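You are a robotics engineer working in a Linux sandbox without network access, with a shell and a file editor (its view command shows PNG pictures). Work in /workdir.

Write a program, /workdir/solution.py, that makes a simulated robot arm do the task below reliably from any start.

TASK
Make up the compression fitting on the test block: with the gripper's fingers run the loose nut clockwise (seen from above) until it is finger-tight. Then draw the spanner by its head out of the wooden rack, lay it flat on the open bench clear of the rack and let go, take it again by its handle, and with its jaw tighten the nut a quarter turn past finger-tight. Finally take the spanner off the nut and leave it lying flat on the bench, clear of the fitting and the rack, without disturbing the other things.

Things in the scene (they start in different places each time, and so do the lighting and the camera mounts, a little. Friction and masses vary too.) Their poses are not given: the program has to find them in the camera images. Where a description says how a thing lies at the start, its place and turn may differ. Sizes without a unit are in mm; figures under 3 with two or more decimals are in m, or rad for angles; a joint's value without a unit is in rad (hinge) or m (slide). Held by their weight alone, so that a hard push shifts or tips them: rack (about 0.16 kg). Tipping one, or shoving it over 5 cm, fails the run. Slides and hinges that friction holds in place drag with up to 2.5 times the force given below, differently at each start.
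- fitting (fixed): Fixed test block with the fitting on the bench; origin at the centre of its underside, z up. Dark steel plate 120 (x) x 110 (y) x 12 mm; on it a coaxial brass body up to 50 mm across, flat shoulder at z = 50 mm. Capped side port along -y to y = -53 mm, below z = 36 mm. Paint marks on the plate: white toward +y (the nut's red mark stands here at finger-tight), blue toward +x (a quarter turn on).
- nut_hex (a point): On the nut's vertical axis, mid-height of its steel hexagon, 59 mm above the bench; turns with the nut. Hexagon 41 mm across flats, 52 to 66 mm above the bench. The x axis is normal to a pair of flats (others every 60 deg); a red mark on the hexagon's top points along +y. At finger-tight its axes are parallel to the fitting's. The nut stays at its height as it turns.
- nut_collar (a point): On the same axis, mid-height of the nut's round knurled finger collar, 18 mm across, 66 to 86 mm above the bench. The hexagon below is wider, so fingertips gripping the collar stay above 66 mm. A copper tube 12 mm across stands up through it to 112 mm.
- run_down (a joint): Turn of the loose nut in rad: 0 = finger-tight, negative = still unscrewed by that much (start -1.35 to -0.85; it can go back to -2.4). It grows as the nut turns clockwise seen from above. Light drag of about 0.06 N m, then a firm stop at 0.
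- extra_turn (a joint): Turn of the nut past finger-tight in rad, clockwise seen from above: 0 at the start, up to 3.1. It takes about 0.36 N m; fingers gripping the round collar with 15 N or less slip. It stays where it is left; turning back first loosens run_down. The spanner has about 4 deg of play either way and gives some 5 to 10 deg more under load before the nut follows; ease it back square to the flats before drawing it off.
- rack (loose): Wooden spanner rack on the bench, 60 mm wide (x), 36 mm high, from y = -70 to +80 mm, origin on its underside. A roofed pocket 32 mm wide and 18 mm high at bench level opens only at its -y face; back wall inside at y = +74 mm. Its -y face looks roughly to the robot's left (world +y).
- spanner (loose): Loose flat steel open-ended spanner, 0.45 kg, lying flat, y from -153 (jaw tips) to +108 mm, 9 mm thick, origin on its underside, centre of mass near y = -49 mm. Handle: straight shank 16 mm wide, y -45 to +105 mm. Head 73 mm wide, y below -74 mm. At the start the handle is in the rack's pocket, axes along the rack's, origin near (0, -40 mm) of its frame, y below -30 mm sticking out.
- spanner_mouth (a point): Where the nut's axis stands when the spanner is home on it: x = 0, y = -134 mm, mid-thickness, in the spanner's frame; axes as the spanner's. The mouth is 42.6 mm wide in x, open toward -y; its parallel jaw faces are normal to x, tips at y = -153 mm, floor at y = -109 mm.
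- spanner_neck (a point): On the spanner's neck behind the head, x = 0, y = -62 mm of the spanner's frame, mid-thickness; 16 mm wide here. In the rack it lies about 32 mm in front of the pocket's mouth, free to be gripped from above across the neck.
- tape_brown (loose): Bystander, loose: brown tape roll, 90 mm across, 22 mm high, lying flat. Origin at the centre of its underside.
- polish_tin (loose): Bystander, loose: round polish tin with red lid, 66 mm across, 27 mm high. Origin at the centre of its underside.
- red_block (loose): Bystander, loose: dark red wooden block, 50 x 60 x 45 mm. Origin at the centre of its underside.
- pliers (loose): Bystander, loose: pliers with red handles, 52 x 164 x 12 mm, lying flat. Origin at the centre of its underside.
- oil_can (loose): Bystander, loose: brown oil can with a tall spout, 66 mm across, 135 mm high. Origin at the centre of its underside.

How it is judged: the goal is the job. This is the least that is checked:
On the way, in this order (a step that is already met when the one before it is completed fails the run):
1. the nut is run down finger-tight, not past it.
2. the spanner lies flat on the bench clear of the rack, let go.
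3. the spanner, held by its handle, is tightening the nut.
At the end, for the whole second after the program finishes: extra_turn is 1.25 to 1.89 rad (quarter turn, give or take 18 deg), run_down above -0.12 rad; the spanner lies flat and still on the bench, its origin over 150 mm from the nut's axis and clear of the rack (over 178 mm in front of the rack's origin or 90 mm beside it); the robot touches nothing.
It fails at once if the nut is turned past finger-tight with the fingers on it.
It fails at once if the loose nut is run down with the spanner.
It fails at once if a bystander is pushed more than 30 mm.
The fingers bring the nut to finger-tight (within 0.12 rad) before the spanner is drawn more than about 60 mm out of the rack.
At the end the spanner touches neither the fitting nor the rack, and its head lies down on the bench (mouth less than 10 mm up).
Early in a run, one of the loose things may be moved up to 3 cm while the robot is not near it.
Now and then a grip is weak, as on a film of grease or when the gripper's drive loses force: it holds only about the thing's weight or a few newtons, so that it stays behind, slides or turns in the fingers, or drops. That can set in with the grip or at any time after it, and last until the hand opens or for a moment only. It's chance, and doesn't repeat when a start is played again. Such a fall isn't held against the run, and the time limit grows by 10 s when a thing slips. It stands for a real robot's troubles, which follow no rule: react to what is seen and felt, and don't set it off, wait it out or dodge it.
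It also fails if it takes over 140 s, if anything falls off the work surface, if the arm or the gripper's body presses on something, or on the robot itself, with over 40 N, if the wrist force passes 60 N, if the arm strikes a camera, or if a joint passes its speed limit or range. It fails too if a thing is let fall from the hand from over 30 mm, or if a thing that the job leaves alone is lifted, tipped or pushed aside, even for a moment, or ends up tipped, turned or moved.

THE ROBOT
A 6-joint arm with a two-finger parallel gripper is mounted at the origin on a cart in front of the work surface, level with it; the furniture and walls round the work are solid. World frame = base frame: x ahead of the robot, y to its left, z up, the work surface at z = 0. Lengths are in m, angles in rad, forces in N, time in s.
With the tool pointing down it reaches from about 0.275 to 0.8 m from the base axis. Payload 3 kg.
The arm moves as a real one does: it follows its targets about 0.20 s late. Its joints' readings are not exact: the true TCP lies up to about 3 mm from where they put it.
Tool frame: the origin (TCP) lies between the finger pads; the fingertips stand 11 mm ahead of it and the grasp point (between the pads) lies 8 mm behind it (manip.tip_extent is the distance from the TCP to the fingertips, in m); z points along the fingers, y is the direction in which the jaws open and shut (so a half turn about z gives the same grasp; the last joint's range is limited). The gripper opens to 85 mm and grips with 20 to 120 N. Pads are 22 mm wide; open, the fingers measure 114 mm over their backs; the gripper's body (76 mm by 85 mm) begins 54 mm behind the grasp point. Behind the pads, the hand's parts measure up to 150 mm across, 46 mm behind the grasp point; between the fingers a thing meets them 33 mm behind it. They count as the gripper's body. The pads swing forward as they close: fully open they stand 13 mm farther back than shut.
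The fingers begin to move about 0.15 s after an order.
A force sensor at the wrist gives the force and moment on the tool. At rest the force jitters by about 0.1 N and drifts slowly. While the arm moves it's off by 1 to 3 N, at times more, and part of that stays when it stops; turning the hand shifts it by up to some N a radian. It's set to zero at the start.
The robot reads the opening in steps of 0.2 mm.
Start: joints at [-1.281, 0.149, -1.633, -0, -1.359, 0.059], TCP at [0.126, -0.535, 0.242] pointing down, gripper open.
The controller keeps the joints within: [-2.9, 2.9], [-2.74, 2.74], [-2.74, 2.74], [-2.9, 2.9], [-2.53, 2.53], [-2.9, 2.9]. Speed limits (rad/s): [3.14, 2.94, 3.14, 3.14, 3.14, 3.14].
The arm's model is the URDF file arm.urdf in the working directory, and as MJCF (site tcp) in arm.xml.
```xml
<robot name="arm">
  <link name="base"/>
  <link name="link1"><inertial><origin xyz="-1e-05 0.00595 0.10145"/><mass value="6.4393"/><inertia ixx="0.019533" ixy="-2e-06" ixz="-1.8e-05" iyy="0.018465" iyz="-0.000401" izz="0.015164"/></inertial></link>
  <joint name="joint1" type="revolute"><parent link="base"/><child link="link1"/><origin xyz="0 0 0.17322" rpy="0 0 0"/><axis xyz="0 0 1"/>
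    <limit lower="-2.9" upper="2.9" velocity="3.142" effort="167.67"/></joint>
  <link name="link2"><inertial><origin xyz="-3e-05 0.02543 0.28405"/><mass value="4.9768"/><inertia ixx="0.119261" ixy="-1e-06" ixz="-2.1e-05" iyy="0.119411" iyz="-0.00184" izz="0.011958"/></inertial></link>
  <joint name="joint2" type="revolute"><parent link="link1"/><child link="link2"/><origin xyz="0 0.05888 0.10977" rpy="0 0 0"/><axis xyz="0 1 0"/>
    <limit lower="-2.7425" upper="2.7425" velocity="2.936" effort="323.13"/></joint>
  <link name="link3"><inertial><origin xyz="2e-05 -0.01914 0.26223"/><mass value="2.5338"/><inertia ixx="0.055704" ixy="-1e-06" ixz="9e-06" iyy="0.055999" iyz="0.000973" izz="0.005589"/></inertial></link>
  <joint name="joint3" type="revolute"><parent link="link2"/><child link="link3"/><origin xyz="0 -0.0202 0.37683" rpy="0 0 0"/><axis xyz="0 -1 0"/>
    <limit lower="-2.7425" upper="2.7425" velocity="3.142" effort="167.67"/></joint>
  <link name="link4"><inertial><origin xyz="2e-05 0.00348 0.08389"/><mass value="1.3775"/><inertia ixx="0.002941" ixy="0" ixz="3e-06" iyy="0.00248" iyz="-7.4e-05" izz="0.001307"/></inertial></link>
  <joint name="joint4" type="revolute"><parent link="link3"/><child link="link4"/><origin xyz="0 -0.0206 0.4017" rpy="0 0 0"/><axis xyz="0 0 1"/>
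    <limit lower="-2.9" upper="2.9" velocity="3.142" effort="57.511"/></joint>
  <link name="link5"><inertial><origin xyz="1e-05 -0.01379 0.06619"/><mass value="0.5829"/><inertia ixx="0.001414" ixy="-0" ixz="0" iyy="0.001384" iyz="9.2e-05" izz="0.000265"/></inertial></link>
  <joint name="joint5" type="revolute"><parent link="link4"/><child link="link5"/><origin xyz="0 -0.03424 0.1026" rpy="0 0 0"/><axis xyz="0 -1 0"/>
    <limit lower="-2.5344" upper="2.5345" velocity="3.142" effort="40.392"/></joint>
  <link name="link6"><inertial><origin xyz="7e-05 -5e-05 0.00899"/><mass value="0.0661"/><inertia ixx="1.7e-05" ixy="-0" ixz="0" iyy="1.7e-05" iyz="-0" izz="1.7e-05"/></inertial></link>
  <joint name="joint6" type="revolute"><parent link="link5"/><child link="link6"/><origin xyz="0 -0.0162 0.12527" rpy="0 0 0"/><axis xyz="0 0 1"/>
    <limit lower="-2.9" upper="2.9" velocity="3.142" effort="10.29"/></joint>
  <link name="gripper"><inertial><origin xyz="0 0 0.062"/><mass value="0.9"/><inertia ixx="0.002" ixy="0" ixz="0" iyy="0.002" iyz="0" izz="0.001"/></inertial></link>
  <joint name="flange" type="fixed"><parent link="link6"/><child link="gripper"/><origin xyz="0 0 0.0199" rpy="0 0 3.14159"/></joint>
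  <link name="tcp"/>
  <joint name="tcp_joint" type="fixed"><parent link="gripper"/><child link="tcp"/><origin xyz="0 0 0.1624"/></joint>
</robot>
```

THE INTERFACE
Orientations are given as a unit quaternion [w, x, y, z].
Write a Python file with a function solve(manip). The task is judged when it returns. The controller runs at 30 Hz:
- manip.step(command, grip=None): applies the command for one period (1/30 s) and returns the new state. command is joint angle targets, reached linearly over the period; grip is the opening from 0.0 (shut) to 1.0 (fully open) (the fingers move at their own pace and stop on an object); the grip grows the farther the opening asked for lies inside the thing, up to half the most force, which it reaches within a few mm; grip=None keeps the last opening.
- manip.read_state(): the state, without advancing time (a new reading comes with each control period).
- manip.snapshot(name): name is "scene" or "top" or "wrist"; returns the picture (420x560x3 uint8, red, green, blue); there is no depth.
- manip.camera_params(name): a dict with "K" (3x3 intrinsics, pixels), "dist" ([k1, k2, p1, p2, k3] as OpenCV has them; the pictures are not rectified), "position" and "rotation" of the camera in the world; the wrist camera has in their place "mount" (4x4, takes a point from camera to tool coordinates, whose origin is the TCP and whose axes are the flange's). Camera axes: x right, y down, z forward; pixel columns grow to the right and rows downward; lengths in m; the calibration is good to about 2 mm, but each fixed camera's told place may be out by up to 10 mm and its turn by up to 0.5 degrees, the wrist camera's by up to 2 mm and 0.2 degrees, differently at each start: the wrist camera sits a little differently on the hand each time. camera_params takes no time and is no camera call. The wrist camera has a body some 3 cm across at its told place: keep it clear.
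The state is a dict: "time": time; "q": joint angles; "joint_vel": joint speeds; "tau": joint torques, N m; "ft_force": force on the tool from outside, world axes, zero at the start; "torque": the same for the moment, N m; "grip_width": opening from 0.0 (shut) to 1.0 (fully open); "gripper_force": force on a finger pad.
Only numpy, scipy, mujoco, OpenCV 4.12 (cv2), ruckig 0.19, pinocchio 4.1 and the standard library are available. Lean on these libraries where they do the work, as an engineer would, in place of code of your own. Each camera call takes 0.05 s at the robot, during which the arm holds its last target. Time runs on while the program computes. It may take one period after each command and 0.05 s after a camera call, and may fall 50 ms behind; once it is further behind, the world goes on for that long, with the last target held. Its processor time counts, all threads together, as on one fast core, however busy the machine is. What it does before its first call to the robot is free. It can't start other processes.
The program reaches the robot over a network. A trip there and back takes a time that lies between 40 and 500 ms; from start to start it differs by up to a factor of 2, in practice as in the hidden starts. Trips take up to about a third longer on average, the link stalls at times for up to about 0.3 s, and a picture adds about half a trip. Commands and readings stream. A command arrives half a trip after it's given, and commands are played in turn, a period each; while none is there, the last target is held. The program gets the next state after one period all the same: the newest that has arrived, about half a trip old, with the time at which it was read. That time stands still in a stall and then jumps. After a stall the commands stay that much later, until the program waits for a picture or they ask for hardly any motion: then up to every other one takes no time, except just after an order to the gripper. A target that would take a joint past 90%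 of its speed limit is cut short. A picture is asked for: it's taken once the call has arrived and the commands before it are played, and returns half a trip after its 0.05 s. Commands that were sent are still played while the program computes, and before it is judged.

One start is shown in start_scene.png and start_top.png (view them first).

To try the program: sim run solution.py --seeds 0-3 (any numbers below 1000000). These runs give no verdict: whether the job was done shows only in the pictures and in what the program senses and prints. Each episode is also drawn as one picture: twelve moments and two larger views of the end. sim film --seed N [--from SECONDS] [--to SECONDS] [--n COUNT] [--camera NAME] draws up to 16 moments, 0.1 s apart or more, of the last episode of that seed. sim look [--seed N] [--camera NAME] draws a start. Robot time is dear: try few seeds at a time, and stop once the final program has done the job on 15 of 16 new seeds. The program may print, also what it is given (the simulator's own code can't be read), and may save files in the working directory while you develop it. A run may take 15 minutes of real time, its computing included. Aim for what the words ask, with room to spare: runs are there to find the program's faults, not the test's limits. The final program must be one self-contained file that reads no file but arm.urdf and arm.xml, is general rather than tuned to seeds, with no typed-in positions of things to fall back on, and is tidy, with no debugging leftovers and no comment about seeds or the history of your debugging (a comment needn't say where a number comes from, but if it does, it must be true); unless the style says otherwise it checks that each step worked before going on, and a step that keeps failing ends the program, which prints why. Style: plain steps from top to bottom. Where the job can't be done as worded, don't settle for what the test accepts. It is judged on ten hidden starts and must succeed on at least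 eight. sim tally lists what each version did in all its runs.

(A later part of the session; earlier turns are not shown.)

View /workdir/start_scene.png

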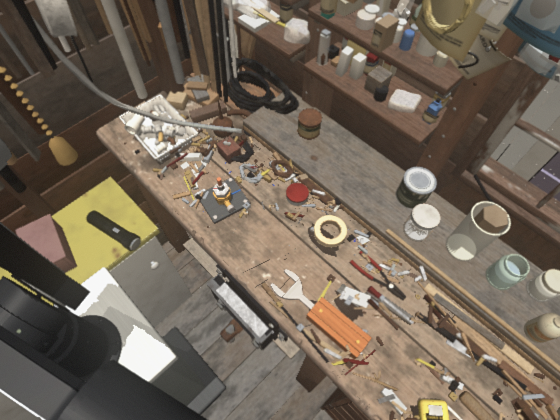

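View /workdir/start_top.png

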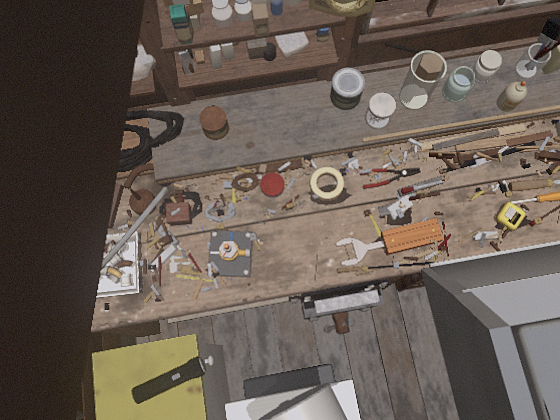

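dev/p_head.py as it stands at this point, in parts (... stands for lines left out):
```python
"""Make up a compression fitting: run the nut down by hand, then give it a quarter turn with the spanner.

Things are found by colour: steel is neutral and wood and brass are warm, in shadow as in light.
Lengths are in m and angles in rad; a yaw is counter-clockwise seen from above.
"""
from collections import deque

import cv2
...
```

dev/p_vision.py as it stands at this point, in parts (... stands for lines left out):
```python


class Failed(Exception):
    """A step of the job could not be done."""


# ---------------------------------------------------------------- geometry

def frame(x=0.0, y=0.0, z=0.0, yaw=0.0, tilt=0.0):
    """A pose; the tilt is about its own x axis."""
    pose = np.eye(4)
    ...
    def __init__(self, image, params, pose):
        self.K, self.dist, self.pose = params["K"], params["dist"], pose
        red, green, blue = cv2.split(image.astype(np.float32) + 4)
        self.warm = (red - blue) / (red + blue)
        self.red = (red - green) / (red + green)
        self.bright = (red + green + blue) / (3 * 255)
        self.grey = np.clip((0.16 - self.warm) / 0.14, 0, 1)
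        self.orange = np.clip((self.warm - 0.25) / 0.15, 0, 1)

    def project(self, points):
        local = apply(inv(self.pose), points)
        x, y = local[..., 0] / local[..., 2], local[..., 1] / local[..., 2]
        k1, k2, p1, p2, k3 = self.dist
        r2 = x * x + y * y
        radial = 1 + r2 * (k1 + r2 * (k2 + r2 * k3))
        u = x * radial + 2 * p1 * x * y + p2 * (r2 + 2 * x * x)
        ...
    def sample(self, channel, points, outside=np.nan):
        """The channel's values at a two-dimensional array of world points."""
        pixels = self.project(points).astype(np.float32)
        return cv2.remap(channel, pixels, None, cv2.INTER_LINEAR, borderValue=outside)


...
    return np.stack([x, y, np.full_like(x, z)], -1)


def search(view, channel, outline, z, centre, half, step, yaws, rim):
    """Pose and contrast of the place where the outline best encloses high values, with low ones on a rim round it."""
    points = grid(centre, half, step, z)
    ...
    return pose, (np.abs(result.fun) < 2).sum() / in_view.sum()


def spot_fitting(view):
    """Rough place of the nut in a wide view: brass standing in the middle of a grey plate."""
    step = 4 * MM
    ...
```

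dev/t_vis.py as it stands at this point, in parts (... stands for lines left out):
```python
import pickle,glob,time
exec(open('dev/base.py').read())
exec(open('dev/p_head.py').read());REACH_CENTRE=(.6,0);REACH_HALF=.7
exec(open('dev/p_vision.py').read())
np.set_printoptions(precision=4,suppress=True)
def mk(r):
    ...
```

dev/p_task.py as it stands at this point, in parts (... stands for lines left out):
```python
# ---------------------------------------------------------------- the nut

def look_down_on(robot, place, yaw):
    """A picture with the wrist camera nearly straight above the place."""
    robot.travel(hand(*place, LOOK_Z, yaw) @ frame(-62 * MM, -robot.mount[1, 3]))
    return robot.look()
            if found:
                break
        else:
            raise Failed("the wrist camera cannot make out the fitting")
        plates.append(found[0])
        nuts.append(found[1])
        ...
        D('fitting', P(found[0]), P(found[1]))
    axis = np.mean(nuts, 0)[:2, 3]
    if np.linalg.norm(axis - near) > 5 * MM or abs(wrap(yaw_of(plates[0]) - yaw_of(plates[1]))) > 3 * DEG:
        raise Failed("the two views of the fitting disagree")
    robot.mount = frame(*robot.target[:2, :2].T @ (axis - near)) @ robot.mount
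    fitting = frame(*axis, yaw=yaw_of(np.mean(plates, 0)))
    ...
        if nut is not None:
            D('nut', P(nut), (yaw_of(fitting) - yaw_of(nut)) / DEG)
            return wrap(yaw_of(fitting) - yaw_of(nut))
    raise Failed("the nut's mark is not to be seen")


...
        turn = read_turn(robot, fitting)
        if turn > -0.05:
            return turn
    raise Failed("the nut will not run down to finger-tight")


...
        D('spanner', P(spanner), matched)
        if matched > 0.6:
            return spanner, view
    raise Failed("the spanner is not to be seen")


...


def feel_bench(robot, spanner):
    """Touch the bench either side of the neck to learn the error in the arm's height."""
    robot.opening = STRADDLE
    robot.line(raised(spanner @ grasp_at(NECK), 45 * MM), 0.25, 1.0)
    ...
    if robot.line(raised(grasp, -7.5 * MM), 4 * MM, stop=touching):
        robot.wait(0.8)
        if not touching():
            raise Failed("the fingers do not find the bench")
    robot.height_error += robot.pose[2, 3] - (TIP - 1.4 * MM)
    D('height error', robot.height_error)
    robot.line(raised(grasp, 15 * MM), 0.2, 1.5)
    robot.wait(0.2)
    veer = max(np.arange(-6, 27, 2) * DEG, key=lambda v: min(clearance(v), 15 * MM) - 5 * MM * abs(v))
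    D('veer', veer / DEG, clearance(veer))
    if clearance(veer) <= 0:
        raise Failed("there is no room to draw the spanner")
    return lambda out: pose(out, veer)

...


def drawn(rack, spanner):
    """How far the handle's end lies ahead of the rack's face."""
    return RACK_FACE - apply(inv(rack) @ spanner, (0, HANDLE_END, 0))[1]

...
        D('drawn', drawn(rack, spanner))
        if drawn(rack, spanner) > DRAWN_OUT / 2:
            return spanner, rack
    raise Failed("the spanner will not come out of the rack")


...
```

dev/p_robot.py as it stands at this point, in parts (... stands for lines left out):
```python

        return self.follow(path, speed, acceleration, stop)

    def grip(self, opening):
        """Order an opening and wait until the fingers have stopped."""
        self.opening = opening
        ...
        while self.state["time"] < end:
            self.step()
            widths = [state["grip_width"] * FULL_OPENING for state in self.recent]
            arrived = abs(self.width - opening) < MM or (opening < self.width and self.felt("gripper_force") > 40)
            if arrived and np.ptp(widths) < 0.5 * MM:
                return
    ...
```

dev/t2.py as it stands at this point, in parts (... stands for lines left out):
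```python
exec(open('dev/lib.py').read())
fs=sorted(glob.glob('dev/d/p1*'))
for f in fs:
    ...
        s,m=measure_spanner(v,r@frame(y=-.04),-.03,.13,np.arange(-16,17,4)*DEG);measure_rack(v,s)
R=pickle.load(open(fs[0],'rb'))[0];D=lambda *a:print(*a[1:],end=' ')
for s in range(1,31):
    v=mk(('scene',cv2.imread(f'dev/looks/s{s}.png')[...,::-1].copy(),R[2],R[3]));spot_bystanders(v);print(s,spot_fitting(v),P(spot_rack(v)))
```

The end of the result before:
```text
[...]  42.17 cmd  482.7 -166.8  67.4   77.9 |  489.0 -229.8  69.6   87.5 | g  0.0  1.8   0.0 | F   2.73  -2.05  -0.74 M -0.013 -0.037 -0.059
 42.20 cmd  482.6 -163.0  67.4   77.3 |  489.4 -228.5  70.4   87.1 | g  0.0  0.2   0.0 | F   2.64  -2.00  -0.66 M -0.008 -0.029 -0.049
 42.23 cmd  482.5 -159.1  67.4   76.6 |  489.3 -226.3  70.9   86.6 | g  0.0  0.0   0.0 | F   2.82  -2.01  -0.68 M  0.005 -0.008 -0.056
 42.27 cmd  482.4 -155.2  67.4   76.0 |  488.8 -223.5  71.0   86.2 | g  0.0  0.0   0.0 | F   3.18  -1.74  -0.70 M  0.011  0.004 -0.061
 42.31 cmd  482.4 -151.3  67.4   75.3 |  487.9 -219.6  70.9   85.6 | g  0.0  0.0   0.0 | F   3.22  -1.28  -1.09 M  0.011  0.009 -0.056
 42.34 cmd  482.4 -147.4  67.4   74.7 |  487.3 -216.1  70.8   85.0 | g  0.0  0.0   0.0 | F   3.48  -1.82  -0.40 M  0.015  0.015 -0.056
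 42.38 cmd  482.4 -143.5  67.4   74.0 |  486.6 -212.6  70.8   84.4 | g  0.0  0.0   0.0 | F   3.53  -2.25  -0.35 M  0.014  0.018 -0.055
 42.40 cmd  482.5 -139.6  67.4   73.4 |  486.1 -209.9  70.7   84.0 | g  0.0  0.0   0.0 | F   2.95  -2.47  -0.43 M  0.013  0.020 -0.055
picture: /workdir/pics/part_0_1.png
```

View /workdir/pics/part_0_1.png

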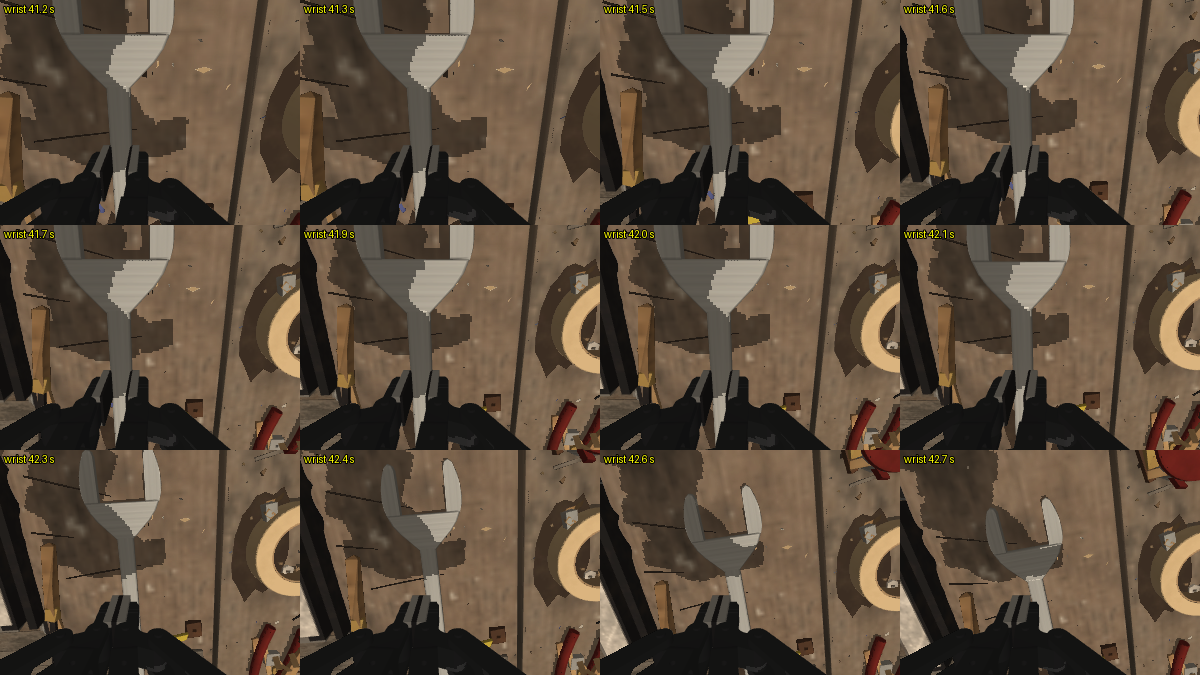

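```bash
cd /workdir; cat > dev/p_head.py <<'E'
"""Make up a compression fitting: run the nut down by hand, then give it a quarter turn with the spanner.

Things are found by colour: steel is neutral and wood and brass are warm, in shadow as in light.
Lengths are in m and angles in rad. A yaw is counter-clockwise seen from above; the nut's turn is
clockwise from finger-tight. The job itself is solve(), at the end of the file.
"""
from collections import deque

import cv2
import mujoco
import numpy as np
from ruckig import InputParameter, Ruckig, Trajectory
from scipy.optimize import least_squares
from scipy.spatial.transform import Rotation

cv2.setNumThreads(1)

MM = 1e-3
DEG = np.pi / 180
QUARTER = np.pi / 2

# The things, each in its own frame. Outlines run counter-clockwise.
PLATE = np.array([(60, -55), (60, 55), (-60, 55), (-60, -55)]) * MM
PLATE_TOP = 12 * MM
HEXAGON = np.array([(np.cos(a), np.sin(a)) for a in np.arange(30, 390, 60) * DEG]) * 20.5 * MM / np.cos(30 * DEG)
HEXAGON_Z = (52 * MM, 66 * MM)
START_SLACK = 1.1                        # about how far the nut is unscrewed at the start
RACK = np.array([(30, -70), (30, 80), (-30, 80), (-30, -70)]) * MM
RACK_FOOT = np.vstack([RACK, np.array([(-16, -70), (-16, 74), (16, 74), (16, -70)]) * MM])
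RACK_TOP, RACK_FACE = 36 * MM, -70 * MM
HALF_SPANNER = np.array([(21.3, -109), (21.3, -147), (25, -153), (28.5, -150), (33.3, -140), (36, -130),
                         (36.5, -120), (34, -109), (27.5, -97), (18.5, -86), (8, -74.5), (8, 108)]) * MM
SPANNER = np.vstack([HALF_SPANNER, HALF_SPANNER[::-1] * (-1, 1)])
SPANNER_TOP = 9 * MM
MOUTH, NECK, HANDLE, HANDLE_END = -134 * MM, -60 * MM, -20 * MM, 108 * MM    # places along the spanner's y

# The robot.
PERIOD = 1 / 30
REACH_CENTRE, REACH_HALF = (0.8, 0.0), 0.7    # a square that holds what the arm reaches ahead of it
FULL_OPENING = 85 * MM
TIP = 11 * MM                            # from the TCP to the shut fingertips
PAD_HALF = 11 * MM

# The job.
STRADDLE = 34 * MM                       # opening for reaching round the collar or the shank
COLLAR_OPENING = 17 * MM                 # squeezes with about 13 N, so the fingers slip at the stop
COLLAR_Z = 71 * MM + TIP
LOOK_Z = 135 * MM                        # the fingertips clear the copper tube
TIP_GAP = 1.5 * MM                       # between fingertips and bench when gripping the spanner
DRAWN_OUT = 22 * MM                      # from the rack's face to the handle's end where the spanner is laid
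WORK_Z = 55 * MM                         # the spanner's underside when it is on the hexagon
HOME, STAND_OFF = 0.5 * MM, 45 * MM      # from the nut's axis to the mouth: on the hexagon, and clear of it
PLAY, GIVE = 4 * DEG, 6 * DEG            # how far the hand runs ahead of the nut


class Failed(Exception):
    """A step of the job could not be done."""


class Mishap(Exception):
    """The spanner slipped or met something; it has to be taken afresh."""
E
python - <<'E'
s=open('dev/p_vision.py').read()
s=s[s.index('\n\n# ---------------------------------------------------------------- geometry'):]
a=s.index('def search(');b=s.index('def spot_fitting')
s=s[:a]+'''def search(view, channel, outline, top, plane, half, step, yaws, rim):
    """Pose and contrast of the place in a plane where the outline best holds high values, with low ones round it."""
    points = grid((0, 0), half, step, top)
    plan = view.sample(channel, apply(plane, points), outside=0.3)
    middle = (outline.min(0) + outline.max(0)) / 2
    size = int((np.linalg.norm(outline - middle, axis=1).max() + rim) / step) + 1
    disc = cv2.getStructuringElement(cv2.MORPH_ELLIPSE, (2 * round(rim / step) + 1,) * 2)
    best = None, -np.inf
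    for yaw in yaws:
        corners = (outline - middle) @ frame(yaw=yaw)[:2, :2].T / step + size
        inside = cv2.fillPoly(np.zeros((2 * size + 1,) * 2, np.float32), [np.int32(corners * 16)], 1, shift=4)
        around = cv2.dilate(inside, disc) - inside
        score = cv2.filter2D(plan, -1, inside / inside.sum() - around / around.sum())
        _, peak, _, (column, row) = cv2.minMaxLoc(score)
        if peak > best[1]:
            best = plane @ frame(*points[row, column, :2], yaw=yaw) @ frame(*-middle), peak
    return best


def trace(outline, spacing=1.5 * MM):
    """Points along an outline, and its outward normals there."""
    points, normals = [], []
    for start, end in zip(outline, np.roll(outline, -1, 0)):
        length = np.linalg.norm(end - start)
        count = max(1, round(length / spacing))
        points += [(*(start + (end - start) * (i + 0.5) / count), 0) for i in range(count)]
        normals += [((end - start)[1] / length, (start - end)[0] / length, 0)] * count
    return np.array(points), np.array(normals)


def find_edges(view, channel, points, normals, heights, pose, reach):
    """Look along the normals for where the channel falls.

    Returns a function giving a pose's misses in pixels, and how many of the points are in view.
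    """
    facing = ((apply(inv(pose), view.pose[:3, 3]) - points) * normals).sum(1) > 0
    rim = np.c_[points[:, :2], np.where(facing, *heights)]
    offsets = np.linspace(-reach, reach, 41)
    profile = view.sample(channel, apply(pose, rim[:, None] + offsets[:, None] * normals[:, None]))
    in_view = np.isfinite(profile).all(1)
    fall = np.nan_to_num(profile[:, :-1] - profile[:, 1:]).clip(0)
    fall = cv2.GaussianBlur(fall, (0, 0), sigmaX=2, sigmaY=1e-3)
    fall *= np.abs(np.arange(40) - fall.argmax(1)[:, None]) <= max(4, 24 * MM / reach)
    found = in_view & (fall.sum(1) > 0.3)
    rim, normals, fall = rim[found], normals[found], fall[found]
    edge = rim + (fall @ (offsets[1:] + offsets[:-1]) / 2 / fall.sum(1))[:, None] * normals
    seen = view.project(apply(pose, edge))
    along = view.project(apply(pose, edge + np.cross(normals, (0, 0, MM)))) - seen
    across = along[:, ::-1] * (1, -1) / np.linalg.norm(along, axis=1, keepdims=True)
    return lambda trial: ((view.project(apply(trial, rim)) - seen) * across).sum(1), in_view.sum()


def fit(views, channel, outline, heights, pose, reaches, free=("x", "y", "yaw")):
    """Refine the pose of a prism from its silhouettes, seeking their edges within each of the reaches (mm) in turn.

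    Also returns the share of the outline in view that was matched.
    """
    points, normals = trace(outline)
    limit = np.array([0.2 if name in ("yaw", "tilt") else 0.02 for name in free])
    for reach in reaches:
        edges = [find_edges(view, channel, points, normals, heights, pose, reach * MM) for view in views]

        def misses(values):
            trial = pose @ frame(**dict(zip(free, values)))
            return np.concatenate([miss(trial) for miss, _ in edges])

        if len(misses(0 * limit)) < 12:
            return pose, 0.0
        result = least_squares(misses, 0 * limit, bounds=(-limit, limit), x_scale=limit,
                               loss="cauchy", f_scale=max(0.7, reach / 4), max_nfev=15)
        pose = pose @ frame(**dict(zip(free, result.x)))
    return pose, (np.abs(result.fun) < 2).sum() / sum(count for _, count in edges)


def within_reach(points):
    radius = np.linalg.norm(points[..., :2], axis=-1)
    return (radius > 0.275) & (radius < 0.8)


def ring_mean(view, channel, z, inner, outer):
    """For each place the arm reaches, the channel's mean over a level ring about it."""
    radius = np.linalg.norm(grid((0, 0), outer, 4 * MM), axis=-1)
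    ring = (radius >= inner) & (radius <= outer)
    return cv2.filter2D(view.sample(channel, grid(REACH_CENTRE, REACH_HALF, 4 * MM, z), 0.0), -1, ring / ring.sum())


def best_place(score, least):
    """The place at which a score made of ring means peaks; None if it stays under the least."""
    points = grid(REACH_CENTRE, REACH_HALF, 4 * MM)
    _, peak, _, (column, row) = cv2.minMaxLoc(score * within_reach(points))
    return points[row, column, :2] if peak > least else None


def spot_fitting(view):
    """Rough place of the nut in a wide view: brass standing in the middle of a grey plate."""
    plate = ring_mean(view, "grey", PLATE_TOP, 0.035, 0.058) - ring_mean(view, "grey", 0, 0.085, 0.11)
    brass = ring_mean(view, "orange", 0.04, 0, 0.025)
    return best_place(plate.clip(0) * (4 * brass).clip(0, 1), 0.15)


def spot_rack(view):
    """Rough pose of the rack in a wide view."""
    pose, contrast = search(view, "orange", RACK, RACK_TOP / 2, frame(*REACH_CENTRE), REACH_HALF, 6 * MM,
                            np.arange(130, 231, 10) * DEG, rim=18 * MM)
    return pose if contrast > 0.45 else None


def spot_bystanders(view):
    """Centres and radii of the two things that stand along the open bench: the pale tape roll and the red tin."""
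    tape = ring_mean(view, "bright", 0.022, 0.032, 0.045) - np.maximum(
        ring_mean(view, "bright", 0.022, 0, 0.028), ring_mean(view, "bright", 0.022, 0.048, 0.06))
    tin = ring_mean(view, "red", 0.027, 0, 0.033) - ring_mean(view, "red", 0.027, 0.036, 0.048)
    discs = (best_place(tape, 0.12), 0.045), (best_place(tin, 0.12), 0.033)
    return [disc for disc in discs if disc[0] is not None]


def measure_nut(view, near):
    """Pose of the nut in a wrist view: the red mark gives its yaw roughly and the hexagon's flats give it finely."""
    points = grid(near, 24 * MM, 0.3 * MM, HEXAGON_Z[1])
    radius = np.linalg.norm(points[..., :2] - near, axis=-1)
    red, warm = view.sample("red", points, 0.0), view.sample("warm", points, 0.0)
    mark = (red > 0.3) & (red > 0.85 * warm) & (radius > 11 * MM) & (radius < 23 * MM)
    if mark.sum() < 30:
        return None
    x, y = np.median(points[mark][:, :2] - near, axis=0)
    pose = frame(*near, yaw=np.arctan2(y, x) - QUARTER)
    pose, matched = fit([view], "steel", HEXAGON, HEXAGON_Z, pose, (4, 2.5, 1.5))
    return pose if matched > 0.25 else None


def measure_fitting(view, near):
    """Poses of the plate and of the nut, still loose, in a wrist view."""
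    plate, _ = search(view, "grey", PLATE, PLATE_TOP, frame(*near), 0.11, 2 * MM, np.arange(0, 180, 5) * DEG, 10 * MM)
    nut = measure_nut(view, plate[:2, 3])
    if nut is None:
        return None
    # The plate looks much the same every quarter turn; the nut's mark tells which it is.
    expected = yaw_of(nut) - START_SLACK
    plate = frame(*nut[:2, 3], yaw=expected + wrap(yaw_of(plate) - expected, QUARTER))
    plate, matched = fit([view], "grey", PLATE, (0, PLATE_TOP), plate, (9, 5, 2.5))
    return (plate, nut) if matched > 0.3 else None


def measure_rack(view, spanner):
    """Pose of the rack that the spanner lies in, in a wrist view."""
    front = np.minimum(RACK, (1, 0))
    rack, _ = search(view, "orange", front, RACK_TOP / 2, spanner, 0.08, 2 * MM, np.arange(-6, 7, 3) * DEG, 8 * MM)
    rack, _ = fit([view], "orange", RACK, (0, RACK_TOP), rack, (14, 8))
    rack, matched = fit([view], "orange", RACK_FOOT, (0, RACK_TOP), rack, (10, 5, 3))
    D('rack', P(rack), matched, P(inv(rack) @ spanner))
    return rack if matched > 0.15 else None


def measure_flat_spanner(view, expected):
    """Pose of the spanner lying flat near where it is expected, from its head and neck in a wrist view."""
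    outline = np.minimum(SPANNER, (1, -0.03))
    pose, _ = search(view, "grey", outline, SPANNER_TOP, expected @ frame(y=-0.08), 0.15, 2 * MM,
                     np.arange(-24, 25, 4) * DEG, 8 * MM)
    pose, matched = fit([view], "grey", outline, (0, SPANNER_TOP), pose, (6, 3, 2))
    D('flat spanner', P(pose), matched)
    return pose if matched > 0.6 else None


def measure_fallen_spanner(views, expected):
    """Pose of the spanner, its head perhaps propped up on something, from wrist views either side of it."""
    trials = []
    for tilt in np.array([0, -4, -8, -12, -17]) * DEG:
        plane = expected @ frame(y=HANDLE_END, tilt=tilt) @ frame(y=-0.13)
        pose, _ = search(views[0], "grey", SPANNER, SPANNER_TOP, plane, 0.24, 3 * MM,
                         np.arange(-45, 46, 3) * DEG, 9 * MM)
        trials.append(fit(views, "grey", SPANNER, (0, SPANNER_TOP), pose, (14, 8, 4, 2),
                          free=("x", "y", "z", "yaw", "tilt")))
        D('  trial', P(trials[-1][0]), trials[-1][1])
    pose, matched = max(trials, key=lambda trial: trial[1])
    return pose if matched > 0.35 else None


def measure_held_spanner(view, expected, grip, free):
    """Pose of the spanner in the fingers, which hold it at y = grip and in which it may have pivoted."""
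    outline = np.minimum(SPANNER, (1, grip - 20 * MM)) - (0, grip)
    best = None, 0.4
    for tilt in np.array([0, 8, 16, 24, 32, -8]) * DEG:
        pose, matched = fit([view], "grey", outline, (0, SPANNER_TOP), expected @ frame(y=grip, tilt=tilt),
                            (10, 5, 2.5, 1.5), free)
        D('  held', P(inv(expected) @ pose @ frame(y=-grip)), matched)
        if matched > best[1]:
            best = pose @ frame(y=-grip), matched
        if matched > 0.7:
            break
    return best[0]
'''
a=s.index('        self.warm =');b=s.index('    def project')
s=s[:a]+'''        warm = (red - blue) / (red + blue)
        self.channels = {
            "warm": warm,
            "red": (red - green) / (red + green),
            "bright": (red + green + blue) / (3 * 255),
            "grey": np.clip((0.16 - warm) / 0.14, 0, 1),      # steel against the bench
            "steel": np.clip((0.45 - warm) / 0.4, 0, 1),      # steel against brass
            "orange": np.clip((warm - 0.2) / 0.12, 0, 1),     # the rack, or brass, against the bench
        }

'''+s[b:]
s=s.replace("cv2.remap(channel,","cv2.remap(self.channels[channel],")
s=s.replace('''def wrap(''','''def tilt_of(pose):
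    return np.arcsin(pose[2, 1])


def flat(pose):
    """The pose brought down level on to the bench."""
    return frame(*pose[:2, 3], yaw=yaw_of(pose))


def wrap(''')
open('dev/p_vision.py','w').write(s)
E
cat > dev/p_task.py <<'E'


# ---------------------------------------------------------------- finding things

def spot(robot, finder, name):
    """What the finder makes of a fixed camera's picture, and that picture."""
    for camera in ("scene", "top", "scene"):
        view = robot.look(camera)
        found = finder(view)
        if found is not None:
            return found, view
    raise Failed(f"the {name} is not to be seen")


def look_down_on(robot, place, yaw):
    """A picture with the wrist camera nearly straight above the place."""
    robot.travel(hand(*place, LOOK_Z, yaw) @ frame(-62 * MM, -robot.mount[1, 3]))
    return robot.look()


def locate_fitting(robot):
    """The fitting's pose and the nut's turn. Two opposite views also show how far off the wrist camera's mount is."""
    near, _ = spot(robot, spot_fitting, "fitting")
    plates, nuts = [], []
    for yaw in (-QUARTER, QUARTER):
        for shift in (0, 0.3, -0.3):
            found = measure_fitting(look_down_on(robot, near, yaw + shift), near)
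            if found:
                break
        else:
            raise Failed("the wrist camera cannot make out the fitting")
        plates.append(found[0])
        nuts.append(found[1])
        near = found[1][:2, 3]
        D('fitting', P(found[0]), P(found[1]))
    axis = np.mean(nuts, 0)[:2, 3]
    if np.linalg.norm(axis - near) > 5 * MM or abs(wrap(yaw_of(plates[0]) - yaw_of(plates[1]))) > 4 * DEG:
        raise Failed("the two views of the fitting disagree")
    robot.mount = frame(*robot.target[:2, :2].T @ (axis - near)) @ robot.mount
    fitting = frame(*axis, yaw=yaw_of(np.mean(plates, 0)))
    return fitting, wrap(yaw_of(fitting) - yaw_of(np.mean(nuts, 0)))


def read_turn(robot, fitting):
    for shift in (0, 0.5, -1.0):
        nut = measure_nut(look_down_on(robot, fitting[:2, 3], yaw_of(robot.target) + shift), fitting[:2, 3])
        if nut is not None:
            D('NUT', P(nut), round(wrap(yaw_of(fitting) - yaw_of(nut)) / DEG, 1))
            return wrap(yaw_of(fitting) - yaw_of(nut))
    raise Failed("the nut's mark is not to be seen")


def locate_flat_spanner(robot, expected):
    """The pose of the spanner and the picture it is from; the pose is None unless it lies flat near the expected one."""
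    for height in (LOOK_Z, LOOK_Z + 0.1):
        robot.travel(flat(expected) @ hand(0, -35 * MM, height, -QUARTER))
        view = robot.look()
        spanner = measure_flat_spanner(view, flat(expected))
        if spanner is not None:
            break
    return spanner, view


def locate_fallen_spanner(robot, expected):
    robot.opening = FULL_OPENING
    for height in (0.18, 0.28):
        views = []
        for side in (-0.035, 0.055):
            robot.travel(flat(expected) @ hand(side, 0, height, -QUARTER))
            views.append(robot.look())
        spanner = measure_fallen_spanner(views, flat(expected))
        if spanner is not None:
            lies_flat = np.abs(apply(spanner, [(0, MOUTH, 0), (0, HANDLE_END, 0)])[:, 2]).max() < 6 * MM
            return flat(spanner) if lies_flat else spanner
    raise Failed("the spanner is not to be seen")


# ---------------------------------------------------------------- running the nut down

def squeeze_lightly(robot):
    """Close on the collar. True unless the grip stays too hard to slip at the stop."""
    robot.grip(COLLAR_OPENING)
    robot.wait(0.3)
    for _ in range(2):
        squeeze = robot.felt("gripper_force")
        D('squeeze', squeeze, robot.width)
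        if 8 < squeeze < 15:
            break
        robot.opening += 0.3 * MM if squeeze > 8 else -0.3 * MM
        robot.wait(1.0)
    return robot.felt("gripper_force") < 15


def run_down(robot, fitting, turn):
    """Turn the collar a little farther than its stop, letting the fingers slip there. Returns the nut's turn."""
    axis = fitting[:2, 3]
    for _ in range(4):
        robot.opening = STRADDLE
        robot.travel(hand(*axis, LOOK_Z, QUARTER))
        robot.settle(2 * MM)
        robot.line(hand(*axis, COLLAR_Z, QUARTER), 0.1)
        robot.settle(MM)
        if squeeze_lightly(robot):
            start = robot.target
            robot.follow(lambda s: swung(start, axis, s * (turn - 0.08)), 0.06,
                         stop=lambda: robot.felt("gripper_force") > 16)
            robot.settle()
        robot.grip(STRADDLE)
        robot.rise(LOOK_Z)
        turn = read_turn(robot, fitting)
        if turn > -0.05:
            return turn
    raise Failed("the nut will not run down to finger-tight")


# ---------------------------------------------------------------- handling the spanner

def grasp_at(y):
    """The TCP in the spanner's frame, with the camera toward the head."""
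    return hand(0, y, TIP + TIP_GAP, -QUARTER)


def off_bench(pose):
    """The TCP's pose, raised if need be to keep the fingertips' corners off the bench."""
    lowest = apply(pose, [(PAD_HALF, 0, TIP), (-PAD_HALF, 0, TIP)])[:, 2].min()
    return raised(pose, max(0, TIP_GAP - lowest))


def gap_to_plate(fitting, points):
    """The least level distance from the points to the fitting's plate."""
    return np.linalg.norm((np.abs(apply(inv(fitting), points)[:, :2]) - PLATE.max(0)).clip(0), axis=1).min()


def holding(robot):
    return 11 * MM < robot.width < 21 * MM


def reach_down(robot, pose):
    """Bring the fingers down astride the shank."""
    robot.opening = STRADDLE
    if robot.target[2, 3] > pose[2, 3] + 50 * MM:
        robot.line(raised(pose, max(45 * MM, robot.target[2, 3] - pose[2, 3] - 80 * MM)), 0.25, 1.0)
    robot.line(pose, 0.12, 0.6)
    robot.settle()


def let_go(robot):
    robot.grip(STRADDLE)
    robot.rise(LOOK_Z)


# ---------------------------------------------------------------- drawing it from the rack

def feel_bench(robot, spanner):
    """Touch the bench either side of the neck to learn the error in the arm's height."""
    tips_down = spanner @ hand(0, NECK, TIP - 1.4 * MM, -QUARTER)    # at STRADDLE the tips stand back a little
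    reach_down(robot, raised(tips_down, 4 * MM))
    free = robot.felt("ft_force")[2]

    def touching():
        return robot.state["ft_force"][2] - free > 2.5

    if robot.line(raised(tips_down, -4.5 * MM), 3.5 * MM, stop=touching):
        robot.wait(0.8)
        if not touching():
            raise Failed("the fingers do not find the bench")
    robot.height_error += robot.pose[2, 3] - tips_down[2, 3]
    D('height error', robot.height_error)
    robot.line(raised(tips_down, 18 * MM), 0.2, 1.5)    # well clear, as the joints stick after pressing
    robot.wait(0.2)


def drawn(rack, spanner):
    """How far the handle's end lies ahead of the rack's face."""
    return RACK_FACE - apply(inv(rack) @ spanner, (0, HANDLE_END, 0))[1]


def draw_pose(rack, out, veer):
    """The spanner drawn that far out, and veering as much of that angle as the pocket's walls allow."""
    inside = max(-out, 0)
    most = np.arctan2(8 * MM, inside)
    angle = np.clip(veer, -most, most) * np.clip(1.5 + out / 0.09, 0, 1)
    return rack @ frame(0, RACK_FACE + inside / 2, yaw=angle) @ frame(0, -inside / 2 - max(out, 0) - HANDLE_END)


def choose_veer(rack, fitting, bystanders):
    """The least veer with which the drawn spanner keeps well clear of the fitting and the bystanders."""
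    rim, _ = trace(SPANNER, 8 * MM)

    def clearance(veer):
        poses = [draw_pose(rack, out, veer) for out in np.linspace(-0.08, DRAWN_OUT, 15)]
        points = np.vstack([apply(pose, rim) for pose in poses])
        gaps = [gap_to_plate(fitting, points), np.linalg.norm(poses[-1][:2, 3] - fitting[:2, 3]) - 0.15]
        gaps += [np.linalg.norm(points[:, :2] - centre, axis=1).min() - radius - 10 * MM
                 for centre, radius in bystanders]
        return min(gaps)

    # A positive veer takes the head toward the robot, away from the things at the back of the bench.
    veer = max(np.arange(-6, 27, 2) * DEG, key=lambda v: min(clearance(v), 15 * MM) - 5 * MM * abs(v))
    D('veer', veer / DEG, clearance(veer), bystanders)
    if clearance(veer) <= 0:
        raise Failed("there is no room to draw the spanner")
    return veer


def draw_once(robot, rack, spanner, veer):
    """Draw the spanner by its neck, just off the bench, and put it down. Returns where it should be."""
    lift = 3.5 * MM
    out = drawn(rack, spanner)
    offset = inv(draw_pose(rack, out, veer)) @ spanner

    def path(s):
        fading = frame(*offset[:2, 3] * (1 - s), yaw=yaw_of(offset) * (1 - s))
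        return raised(draw_pose(rack, out + s * (DRAWN_OUT - out), veer) @ fading @ grasp_at(NECK), lift)

    reach_down(robot, spanner @ grasp_at(NECK))
    robot.grip(15 * MM)    # gently at first: a hard squeeze presses the spanner on to the bench
    robot.line(path(0), 0.03)
    robot.wait(0.4)
    robot.grip(0)
    D('neck', robot.width, robot.felt('gripper_force'), robot.felt('ft_force'))
    free = robot.felt("ft_force")
    if holding(robot) and robot.felt("gripper_force") > 25:
        robot.follow(path, 0.08, stop=lambda: not holding(robot) or np.linalg.norm(robot.felt("ft_force") - free) > 20)
    if holding(robot):
        robot.line(raised(robot.target, MM - lift), 0.03)
    robot.settle(MM)
    return flat(robot.pose @ inv(grasp_at(NECK)))


def draw_spanner(robot, fitting):
    """Take the spanner out of the rack, lay it on the open bench and let go. Returns where it lies."""
    rack, view = spot(robot, spot_rack, "rack")
    bystanders = spot_bystanders(view)
    robot.opening = FULL_OPENING
    spanner, view = locate_flat_spanner(robot, rack @ frame(y=-40 * MM))
    rack = None if spanner is None else measure_rack(view, spanner)
    if rack is None:
        raise Failed("the wrist camera cannot make out the spanner in its rack")
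    veer = choose_veer(rack, fitting, bystanders)
    feel_bench(robot, spanner)
    for _ in range(4):
        expected = draw_once(robot, rack, spanner, veer)
        let_go(robot)
        spanner, _ = locate_flat_spanner(robot, expected)
        if spanner is None:
            spanner = locate_fallen_spanner(robot, expected)
        D('drawn', drawn(rack, spanner))
        if drawn(rack, spanner) > DRAWN_OUT - 6 * MM:
            return spanner
    raise Failed("the spanner will not come out of the rack")


# ---------------------------------------------------------------- working with it

class Carried:
    """The spanner in the hand. Its places are (radius, bearing, height, skew, tilt) of its mouth about the nut's axis.

    With no skew or tilt it lies level, its handle pointing away from the nut.
    """

    def __init__(self, robot, fitting, spanner):
        """Grip the handle as near the head as the fingers clear the fitting's plate."""
        self.robot, self.axis, self.last_known = robot, fitting[:2, 3], spanner
        spanner = self.pose_at(self.place_of(spanner))
        for self.grip in HANDLE + np.arange(0, 0.09, 0.01):
            fingers = [(x, self.grip + y, 0) for x in (-0.035, 0, 0.035) for y in (-PAD_HALF, PAD_HALF)]
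            if gap_to_plate(fitting, apply(spanner, fingers)) > 6 * MM:
                break
        grasp = off_bench(spanner @ grasp_at(self.grip))
        self.held = inv(grasp) @ spanner
        reach_down(robot, grasp)
        robot.grip(0)
        D('take', self.grip, robot.width, robot.felt('gripper_force'))

    def pose_at(self, place):
        radius, bearing, height, skew, tilt = place
        return frame(*self.axis, height, bearing - QUARTER) @ frame(0, radius, 0, skew, tilt) @ frame(0, -MOUTH)

    def place_of(self, spanner):
        x, y, height = apply(spanner, (0, MOUTH, 0)) - (*self.axis, 0)
        handle = wrap(yaw_of(spanner) + np.pi + 1) - QUARTER - 1    # the cut lies where the handle never points
        skew = wrap(handle - np.arctan2(y, x))
        return np.array([np.hypot(x, y), handle - skew, height, skew, tilt_of(spanner)])

    @property
    def pose(self):
        return self.robot.target @ self.held

    def check(self, firm=True):
        """Raise a Mishap if the spanner is gone or, where a firm grip is needed, only weakly held."""
        if not holding(self.robot):
            raise Mishap("the spanner is not in the fingers")
        self.last_known = self.robot.pose @ self.held
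        if firm and self.robot.felt("gripper_force") < 25:
            raise Mishap("the grip is weak")

    def follow(self, path, speed, force=25, firm=True):
        """Move the spanner along a path of poses, watching the grip and the force at the wrist."""
        free = self.robot.felt("ft_force")

        def watch():
            self.check(firm)
            if np.linalg.norm(self.robot.felt("ft_force") - free) > force:
                raise Mishap("the spanner met something")

        self.robot.follow(lambda s: path(s) @ inv(self.held), speed, stop=watch)

    def move(self, place, speed, **limits):
        start = self.place_of(self.pose)
        self.follow(lambda s: self.pose_at(start + s * (np.array(place) - start)), speed, **limits)

    def slide(self, shift, speed, **limits):
        start = self.pose
        self.follow(lambda s: frame(*s * np.array(shift)) @ start, speed, **limits)

    def see(self, free=("x", "y", "yaw", "tilt")):
        """The spanner's pose by the wrist camera, or None."""
        view = self.robot.look()
        self.check(firm=False)
        return measure_held_spanner(view, self.last_known, self.grip, free)

    def see_on_bench(self):
        """Its height is known while it still lies there, which shows the error in the wrist camera's height."""
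        seen = self.see(free=("x", "y", "z", "yaw"))
        if seen is not None and abs(seen[2, 3]) < 4 * MM:
            self.robot.mount = frame(z=seen[2, 3]) @ self.robot.mount
            self.held = inv(self.robot.pose) @ flat(seen)

    def see_in_hand(self):
        """Take in how it sits in the fingers now. Returns how far its mouth has shifted, inf if it cannot be seen."""
        seen = self.see()
        if seen is None:
            return np.inf
        shift = apply(seen, (0, MOUTH, 0)) - apply(self.last_known, (0, MOUTH, 0))
        D('shift', shift * 1e3)
        self.held = inv(self.robot.pose) @ seen
        return np.linalg.norm(shift)


def tighten(carried, fitting, turn):
    """Put the jaw on the hexagon, turn the nut to a quarter turn, and ease back square to the flats."""
    # Of the six ways on to the hexagon, take the one whose sweep stays over the open bench.
    start = -100 * DEG + wrap(yaw_of(fitting) - turn + QUARTER + 100 * DEG, 60 * DEG)
    end = start - (QUARTER - turn)
    carried.see_on_bench()
    carried.slide((0, 0, WORK_Z), 0.12, force=45)
    carried.move((STAND_OFF, start, WORK_Z, 0, 0), 0.14)
    if carried.see_in_hand() > 6 * MM:
        raise Mishap("the spanner has shifted in the fingers")
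    carried.move((STAND_OFF - 12 * MM, start, WORK_Z, 0, 0), 0.04)
    carried.move((HOME, start, WORK_Z, 0, 0), 0.015, force=10)
    carried.move((HOME, end - PLAY - GIVE, WORK_Z, 0, 0), 0.05, force=30)
    carried.robot.settle(2 * MM)
    carried.move((HOME, end, WORK_Z, 0, 0), 0.03, force=30)
    carried.robot.settle(MM)


def put_down(carried, rest):
    """Back the jaw off the fitting and lay the spanner flat at its resting place, however well it is held."""
    robot = carried.robot
    radius, _, height, skew, _ = carried.place_of(carried.pose)
    if radius < STAND_OFF - MM or (radius < 0.1 and height < WORK_Z - 10 * MM):
        back = STAND_OFF + (0 if height > WORK_Z - 10 * MM else 20 * MM) - radius * np.cos(skew)
        handle = flat(carried.pose)[:3, 1]
        carried.slide(max(back, 0) * handle + (0, 0, 2 * MM), 0.04, force=40, firm=False)
    shift = carried.see_in_hand()
    radius, bearing, height, skew, tilt = carried.place_of(carried.pose)
    if abs(height - WORK_Z) > 4 * MM or radius < STAND_OFF - 4 * MM:
        carried.move((max(radius, STAND_OFF), bearing, WORK_Z, skew, 0), 0.1, force=45, firm=False)
    carried.move(carried.place_of(raised(rest, WORK_Z)), 0.16, firm=False)
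    shift = carried.see_in_hand()
    down = raised(off_bench(rest @ inv(carried.held)), MM)
    if shift < np.inf:
        carried.move(carried.place_of(raised(down, 8 * MM) @ carried.held), 0.1, firm=False)
    free = robot.felt("ft_force")[2]
    robot.line(down, 0.015, stop=lambda: not holding(robot) or robot.felt("ft_force")[2] - free > 15)
    robot.settle(MM)
    carried.check(firm=False)


def use_spanner(robot, fitting, spanner, rest, turn):
    """Take the spanner by its handle, tighten the nut if it needs it, and put the spanner down.

    A spanner that does not lie flat, or clear of the fitting, is only put down again.
    Returns the nut's turn and the spanner's pose as the camera then finds them.
    """
    ready = spanner[2, 3] == 0 and gap_to_plate(fitting, apply(spanner, trace(SPANNER)[0])) > 0
    carried = Carried(robot, fitting, spanner)
    try:
        carried.check()
    except Mishap as mishap:
        print(f"Taking the spanner again: {mishap}.")
        let_go(robot)
        return turn, (locate_flat_spanner(robot, spanner)[0] if ready else None), spanner
    if ready and not tight(turn):
        try:
            tighten(carried, fitting, turn)
        except Mishap as mishap:
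            print(f"Breaking off the tightening: {mishap}.")
            robot.settle(2 * MM)
    try:
        carried.check(firm=False)
        put_down(carried, rest)
    except Mishap as mishap:
        print(f"The spanner is not laid down: {mishap}.")
        robot.settle(2 * MM)
    let_go(robot)
    return None, None, carried.last_known


def tight(turn):
    return turn > QUARTER - 8 * DEG


def solve(manip):
    robot = Robot(manip)
    try:
        fitting, turn = locate_fitting(robot)
        turn = run_down(robot, fitting, turn)
        spanner = rest = draw_spanner(robot, fitting)
        for _ in range(6):
            turn, spanner, expected = use_spanner(robot, fitting, spanner, rest, turn)
            if turn is None:
                turn = read_turn(robot, fitting)
            if spanner is None and expected[2, 3] < 10 * MM:
                spanner, _ = locate_flat_spanner(robot, expected)
            if spanner is None:
                spanner = locate_fallen_spanner(robot, expected)
            if tight(turn) and np.abs(apply(spanner, trace(SPANNER)[0]) - apply(rest, trace(SPANNER)[0])).max() < 8 * MM:
                D('DONE')
                return
    except Failed as error:
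        print("Stopped:", error)
E
python - <<'E'
s=open('/workdir/dev/p_robot.py').read()
s=s.replace('''    def grip(self''','''    def rise(self, height):
        self.line(raised(self.target, max(0, height - self.target[2, 3])), 0.3, 1.2)

    def grip(self''')
s=s.replace('''arrived = abs(self.width - opening) < MM or (opening < self.width and self.felt("gripper_force") > 40)''','''arrived = abs(self.width - opening) < MM or (opening < self.width and self.felt("gripper_force") > 5)''')
open('/workdir/dev/p_robot.py','w').write(s)
E
cat > dev/t2.py <<'E'
exec(open('dev/lib.py').read())
fs=sorted(glob.glob('dev/d/p1*'))
for f in fs:
    V=[mk(r) for r in pickle.load(open(f,'rb'))];r=spot_rack(V[0])
    for v in V[2:4]:
        s=measure_flat_spanner(v,r@frame(y=-.04));measure_rack(v,s)
R=pickle.load(open(fs[0],'rb'))[0]
for s in range(1,31):
    v=mk(('scene',cv2.imread(f'dev/looks/s{s}.png')[...,::-1].copy(),R[2],R[3]));print(s,spot_bystanders(v),spot_fitting(v),P(spot_rack(v)))
E
python dev/t2.py
```

```text
flat spanner [ 479.6 -398.7    0.   178.9    0. ] 0.9068100358422939
rack [ 478.9 -441.     0.   178.8    0. ] 0.4883227176220807 [  0.2 -42.4   0.    0.1   0. ]
flat spanner [ 479.5 -398.2    0.   178.9    0. ] 0.899641577060932
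rack [ 478.7 -441.6    0.   178.6    0. ] 0.4562043795620438 [  0.3 -43.4   0.    0.3   0. ]
flat spanner [ 492.3 -382.6    0.   173.5    0. ] 0.9175627240143369
rack [ 487.7 -419.3    0.   174.5    0. ] 0.4692144373673036 [ -1.1 -37.    0.   -1.    0. ]
flat spanner [ 492.  -382.7    0.   173.5    0. ] 0.8924731182795699
rack [ 487.4 -420.5    0.   174.3    0. ] 0.3581267217630854 [ -0.9 -38.1   0.   -0.8   0. ]
flat spanner [ 476.  -371.5    0.   175.8    0. ] 0.931899641577061
rack [ 474.3 -413.2    0.   175.7    0. ] 0.5010615711252654 [  1.4 -41.7   0.    0.1   0. ]
flat spanner [ 476.3 -371.4    0.   175.9    0. ] 0.9139784946236559
rack [ 474.3 -414.3    0.   175.6    0. ] 0.43455497382198954 [  1.3 -42.9   0.    0.3   0. ]
flat spanner [ 473.1 -350.4    0.  -178.7    0. ] 1.0
rack [ 474.9 -386.     0.  -177.8    0. ] 0.4840764331210191 [  0.4 -35.7   0.   -0.9   0. ]
flat spanner [ 473.3 -350.5    0.  -178.7    0. ] 0.9911894273127754
rack [ 475.2 -387.5    0.  -177.9    0. ] 0.44471153846153844 [  0.5 -37.1   0.   -0.9   0. ]
1 [(array([ 0.66, -0.2 ]), 0.045), (array([ 0.644, -0.08 ]), 0.033)] [0.584 0.092] [ 488. -439.    0.  180.    0.]
2 [(array([ 0.664, -0.18 ]), 0.045), (array([ 0.692, -0.036]), 0.033)] [0.592 0.096] [ 518.9 -385.1    0.   170.     0. ]
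3 [(array([ 0.672, -0.196]), 0.045), (array([ 0.692, -0.064]), 0.033)] [0.552 0.064] [ 482.9 -403.1    0.   170.     0. ]
4 [(array([ 0.684, -0.128]), 0.045), (array([ 0.668, -0.024]), 0.033)] [0.6   0.108] [ 506. -421.    0.  180.    0.]
5 [(array([ 0.66 , -0.196]), 0.045), (array([ 0.656, -0.064]), 0.033)] [0.528 0.012] [ 494. -385.    0.  180.    0.]
6 [(array([ 0.66 , -0.172]), 0.045), (array([ 0.672, -0.024]), 0.033)] [0.56  0.104] [ 494. -499.    0.  180.    0.]
7 [(array([ 0.668, -0.18 ]), 0.045), (array([ 0.68 , -0.028]), 0.033)] [0.512 0.08 ] [ 493.1 -307.1    0.  -170.     0. ]
8 [(array([ 0.636, -0.168]), 0.045), (array([ 0.668, -0.028]), 0.033)] [0.564 0.06 ] [ 506. -487.    0.  180.    0.]
9 [(array([ 0.692, -0.196]), 0.045), (array([ 0.676, -0.068]), 0.033)] [0.6   0.028] [ 505.1 -343.1    0.  -170.     0. ]
10 [(array([ 0.644, -0.16 ]), 0.045), (array([ 0.668, -0.048]), 0.033)] [0.592 0.08 ] [ 512. -493.    0.  180.    0.]
11 [(array([ 0.676, -0.264]), 0.045), (array([ 0.696, -0.04 ]), 0.033)] [0.544 0.016] [ 500.9 -403.1    0.   170.     0. ]
12 [(array([ 0.656, -0.18 ]), 0.045), (array([ 0.688, -0.076]), 0.033)] [0.576 0.024] [ 506.9 -433.1    0.   170.     0. ]
13 [(array([ 0.696, -0.14 ]), 0.045), (array([0.696, 0.   ]), 0.033)] [0.624 0.132] [ 518.9 -271.1    0.   170.     0. ]
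14 [(array([ 0.664, -0.22 ]), 0.045), (array([ 0.66, -0.1 ]), 0.033)] [ 0.548 -0.008] [ 488. -337.    0.  180.    0.]
15 [(array([ 0.692, -0.224]), 0.045), (array([ 0.688, -0.048]), 0.033)] [0.62  0.116] [ 518. -409.    0.  180.    0.]
16 [(array([ 0.668, -0.12 ]), 0.045), (array([ 0.704, -0.028]), 0.033)] [0.62  0.084] [ 494. -355.    0.  180.    0.]
17 [(array([ 0.68 , -0.196]), 0.045), (array([ 0.66 , -0.072]), 0.033)] [0.572 0.096] [ 512. -421.    0.  180.    0.]
18 [(array([ 0.68, -0.2 ]), 0.045), (array([ 0.672, -0.088]), 0.033)] [0.62  0.028] [ 494. -373.    0.  180.    0.]
19 [(array([ 0.664, -0.2  ]), 0.045), (array([ 0.688, -0.048]), 0.033)] [0.56  0.072] [ 494. -295.    0.  180.    0.]
20 [(array([ 0.66 , -0.244]), 0.045), (array([ 0.644, -0.04 ]), 0.033)] [0.564 0.132] [ 523.1 -493.1    0.  -170.     0. ]
21 [(array([ 0.652, -0.172]), 0.045), (array([ 0.684, -0.048]), 0.033)] [0.576 0.   ] [ 500.9 -385.1    0.   170.     0. ]
22 [(array([ 0.676, -0.212]), 0.045), (array([ 0.672, -0.088]), 0.033)] [0.608 0.032] [ 511.1 -379.1    0.  -170.     0. ]
23 [(array([ 0.672, -0.172]), 0.045), (array([ 0.712, -0.072]), 0.033)] [0.572 0.044] [ 500.9 -349.1    0.   170.     0. ]
24 [(array([ 0.62 , -0.176]), 0.045), (array([ 0.664, -0.076]), 0.033)] [0.576 0.036] [ 506. -391.    0.  180.    0.]
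25 [(array([ 0.632, -0.212]), 0.045), (array([ 0.656, -0.096]), 0.033)] [0.552 0.004] [ 470. -403.    0.  180.    0.]
26 [(array([ 0.656, -0.176]), 0.045), (array([ 0.688, -0.028]), 0.033)] [ 0.556 -0.028] [ 518. -391.    0.  180.    0.]
27 [(array([ 0.688, -0.172]), 0.045), (array([ 0.668, -0.068]), 0.033)] [0.604 0.072] [ 500.9 -337.1    0.   170.     0. ]
28 [(array([ 0.676, -0.16 ]), 0.045), (array([ 0.652, -0.052]), 0.033)] [0.52  0.092] [ 517.1 -457.1    0.  -170.     0. ]
29 [(array([ 0.664, -0.14 ]), 0.045), (array([ 0.68, -0.02]), 0.033)] [0.572 0.032] [ 512. -343.    0.  180.    0.]
30 [(array([ 0.672, -0.156]), 0.045), (array([ 0.692, -0.044]), 0.033)] [0.588 0.068] [ 518. -283.    0.  180.    0.]
```

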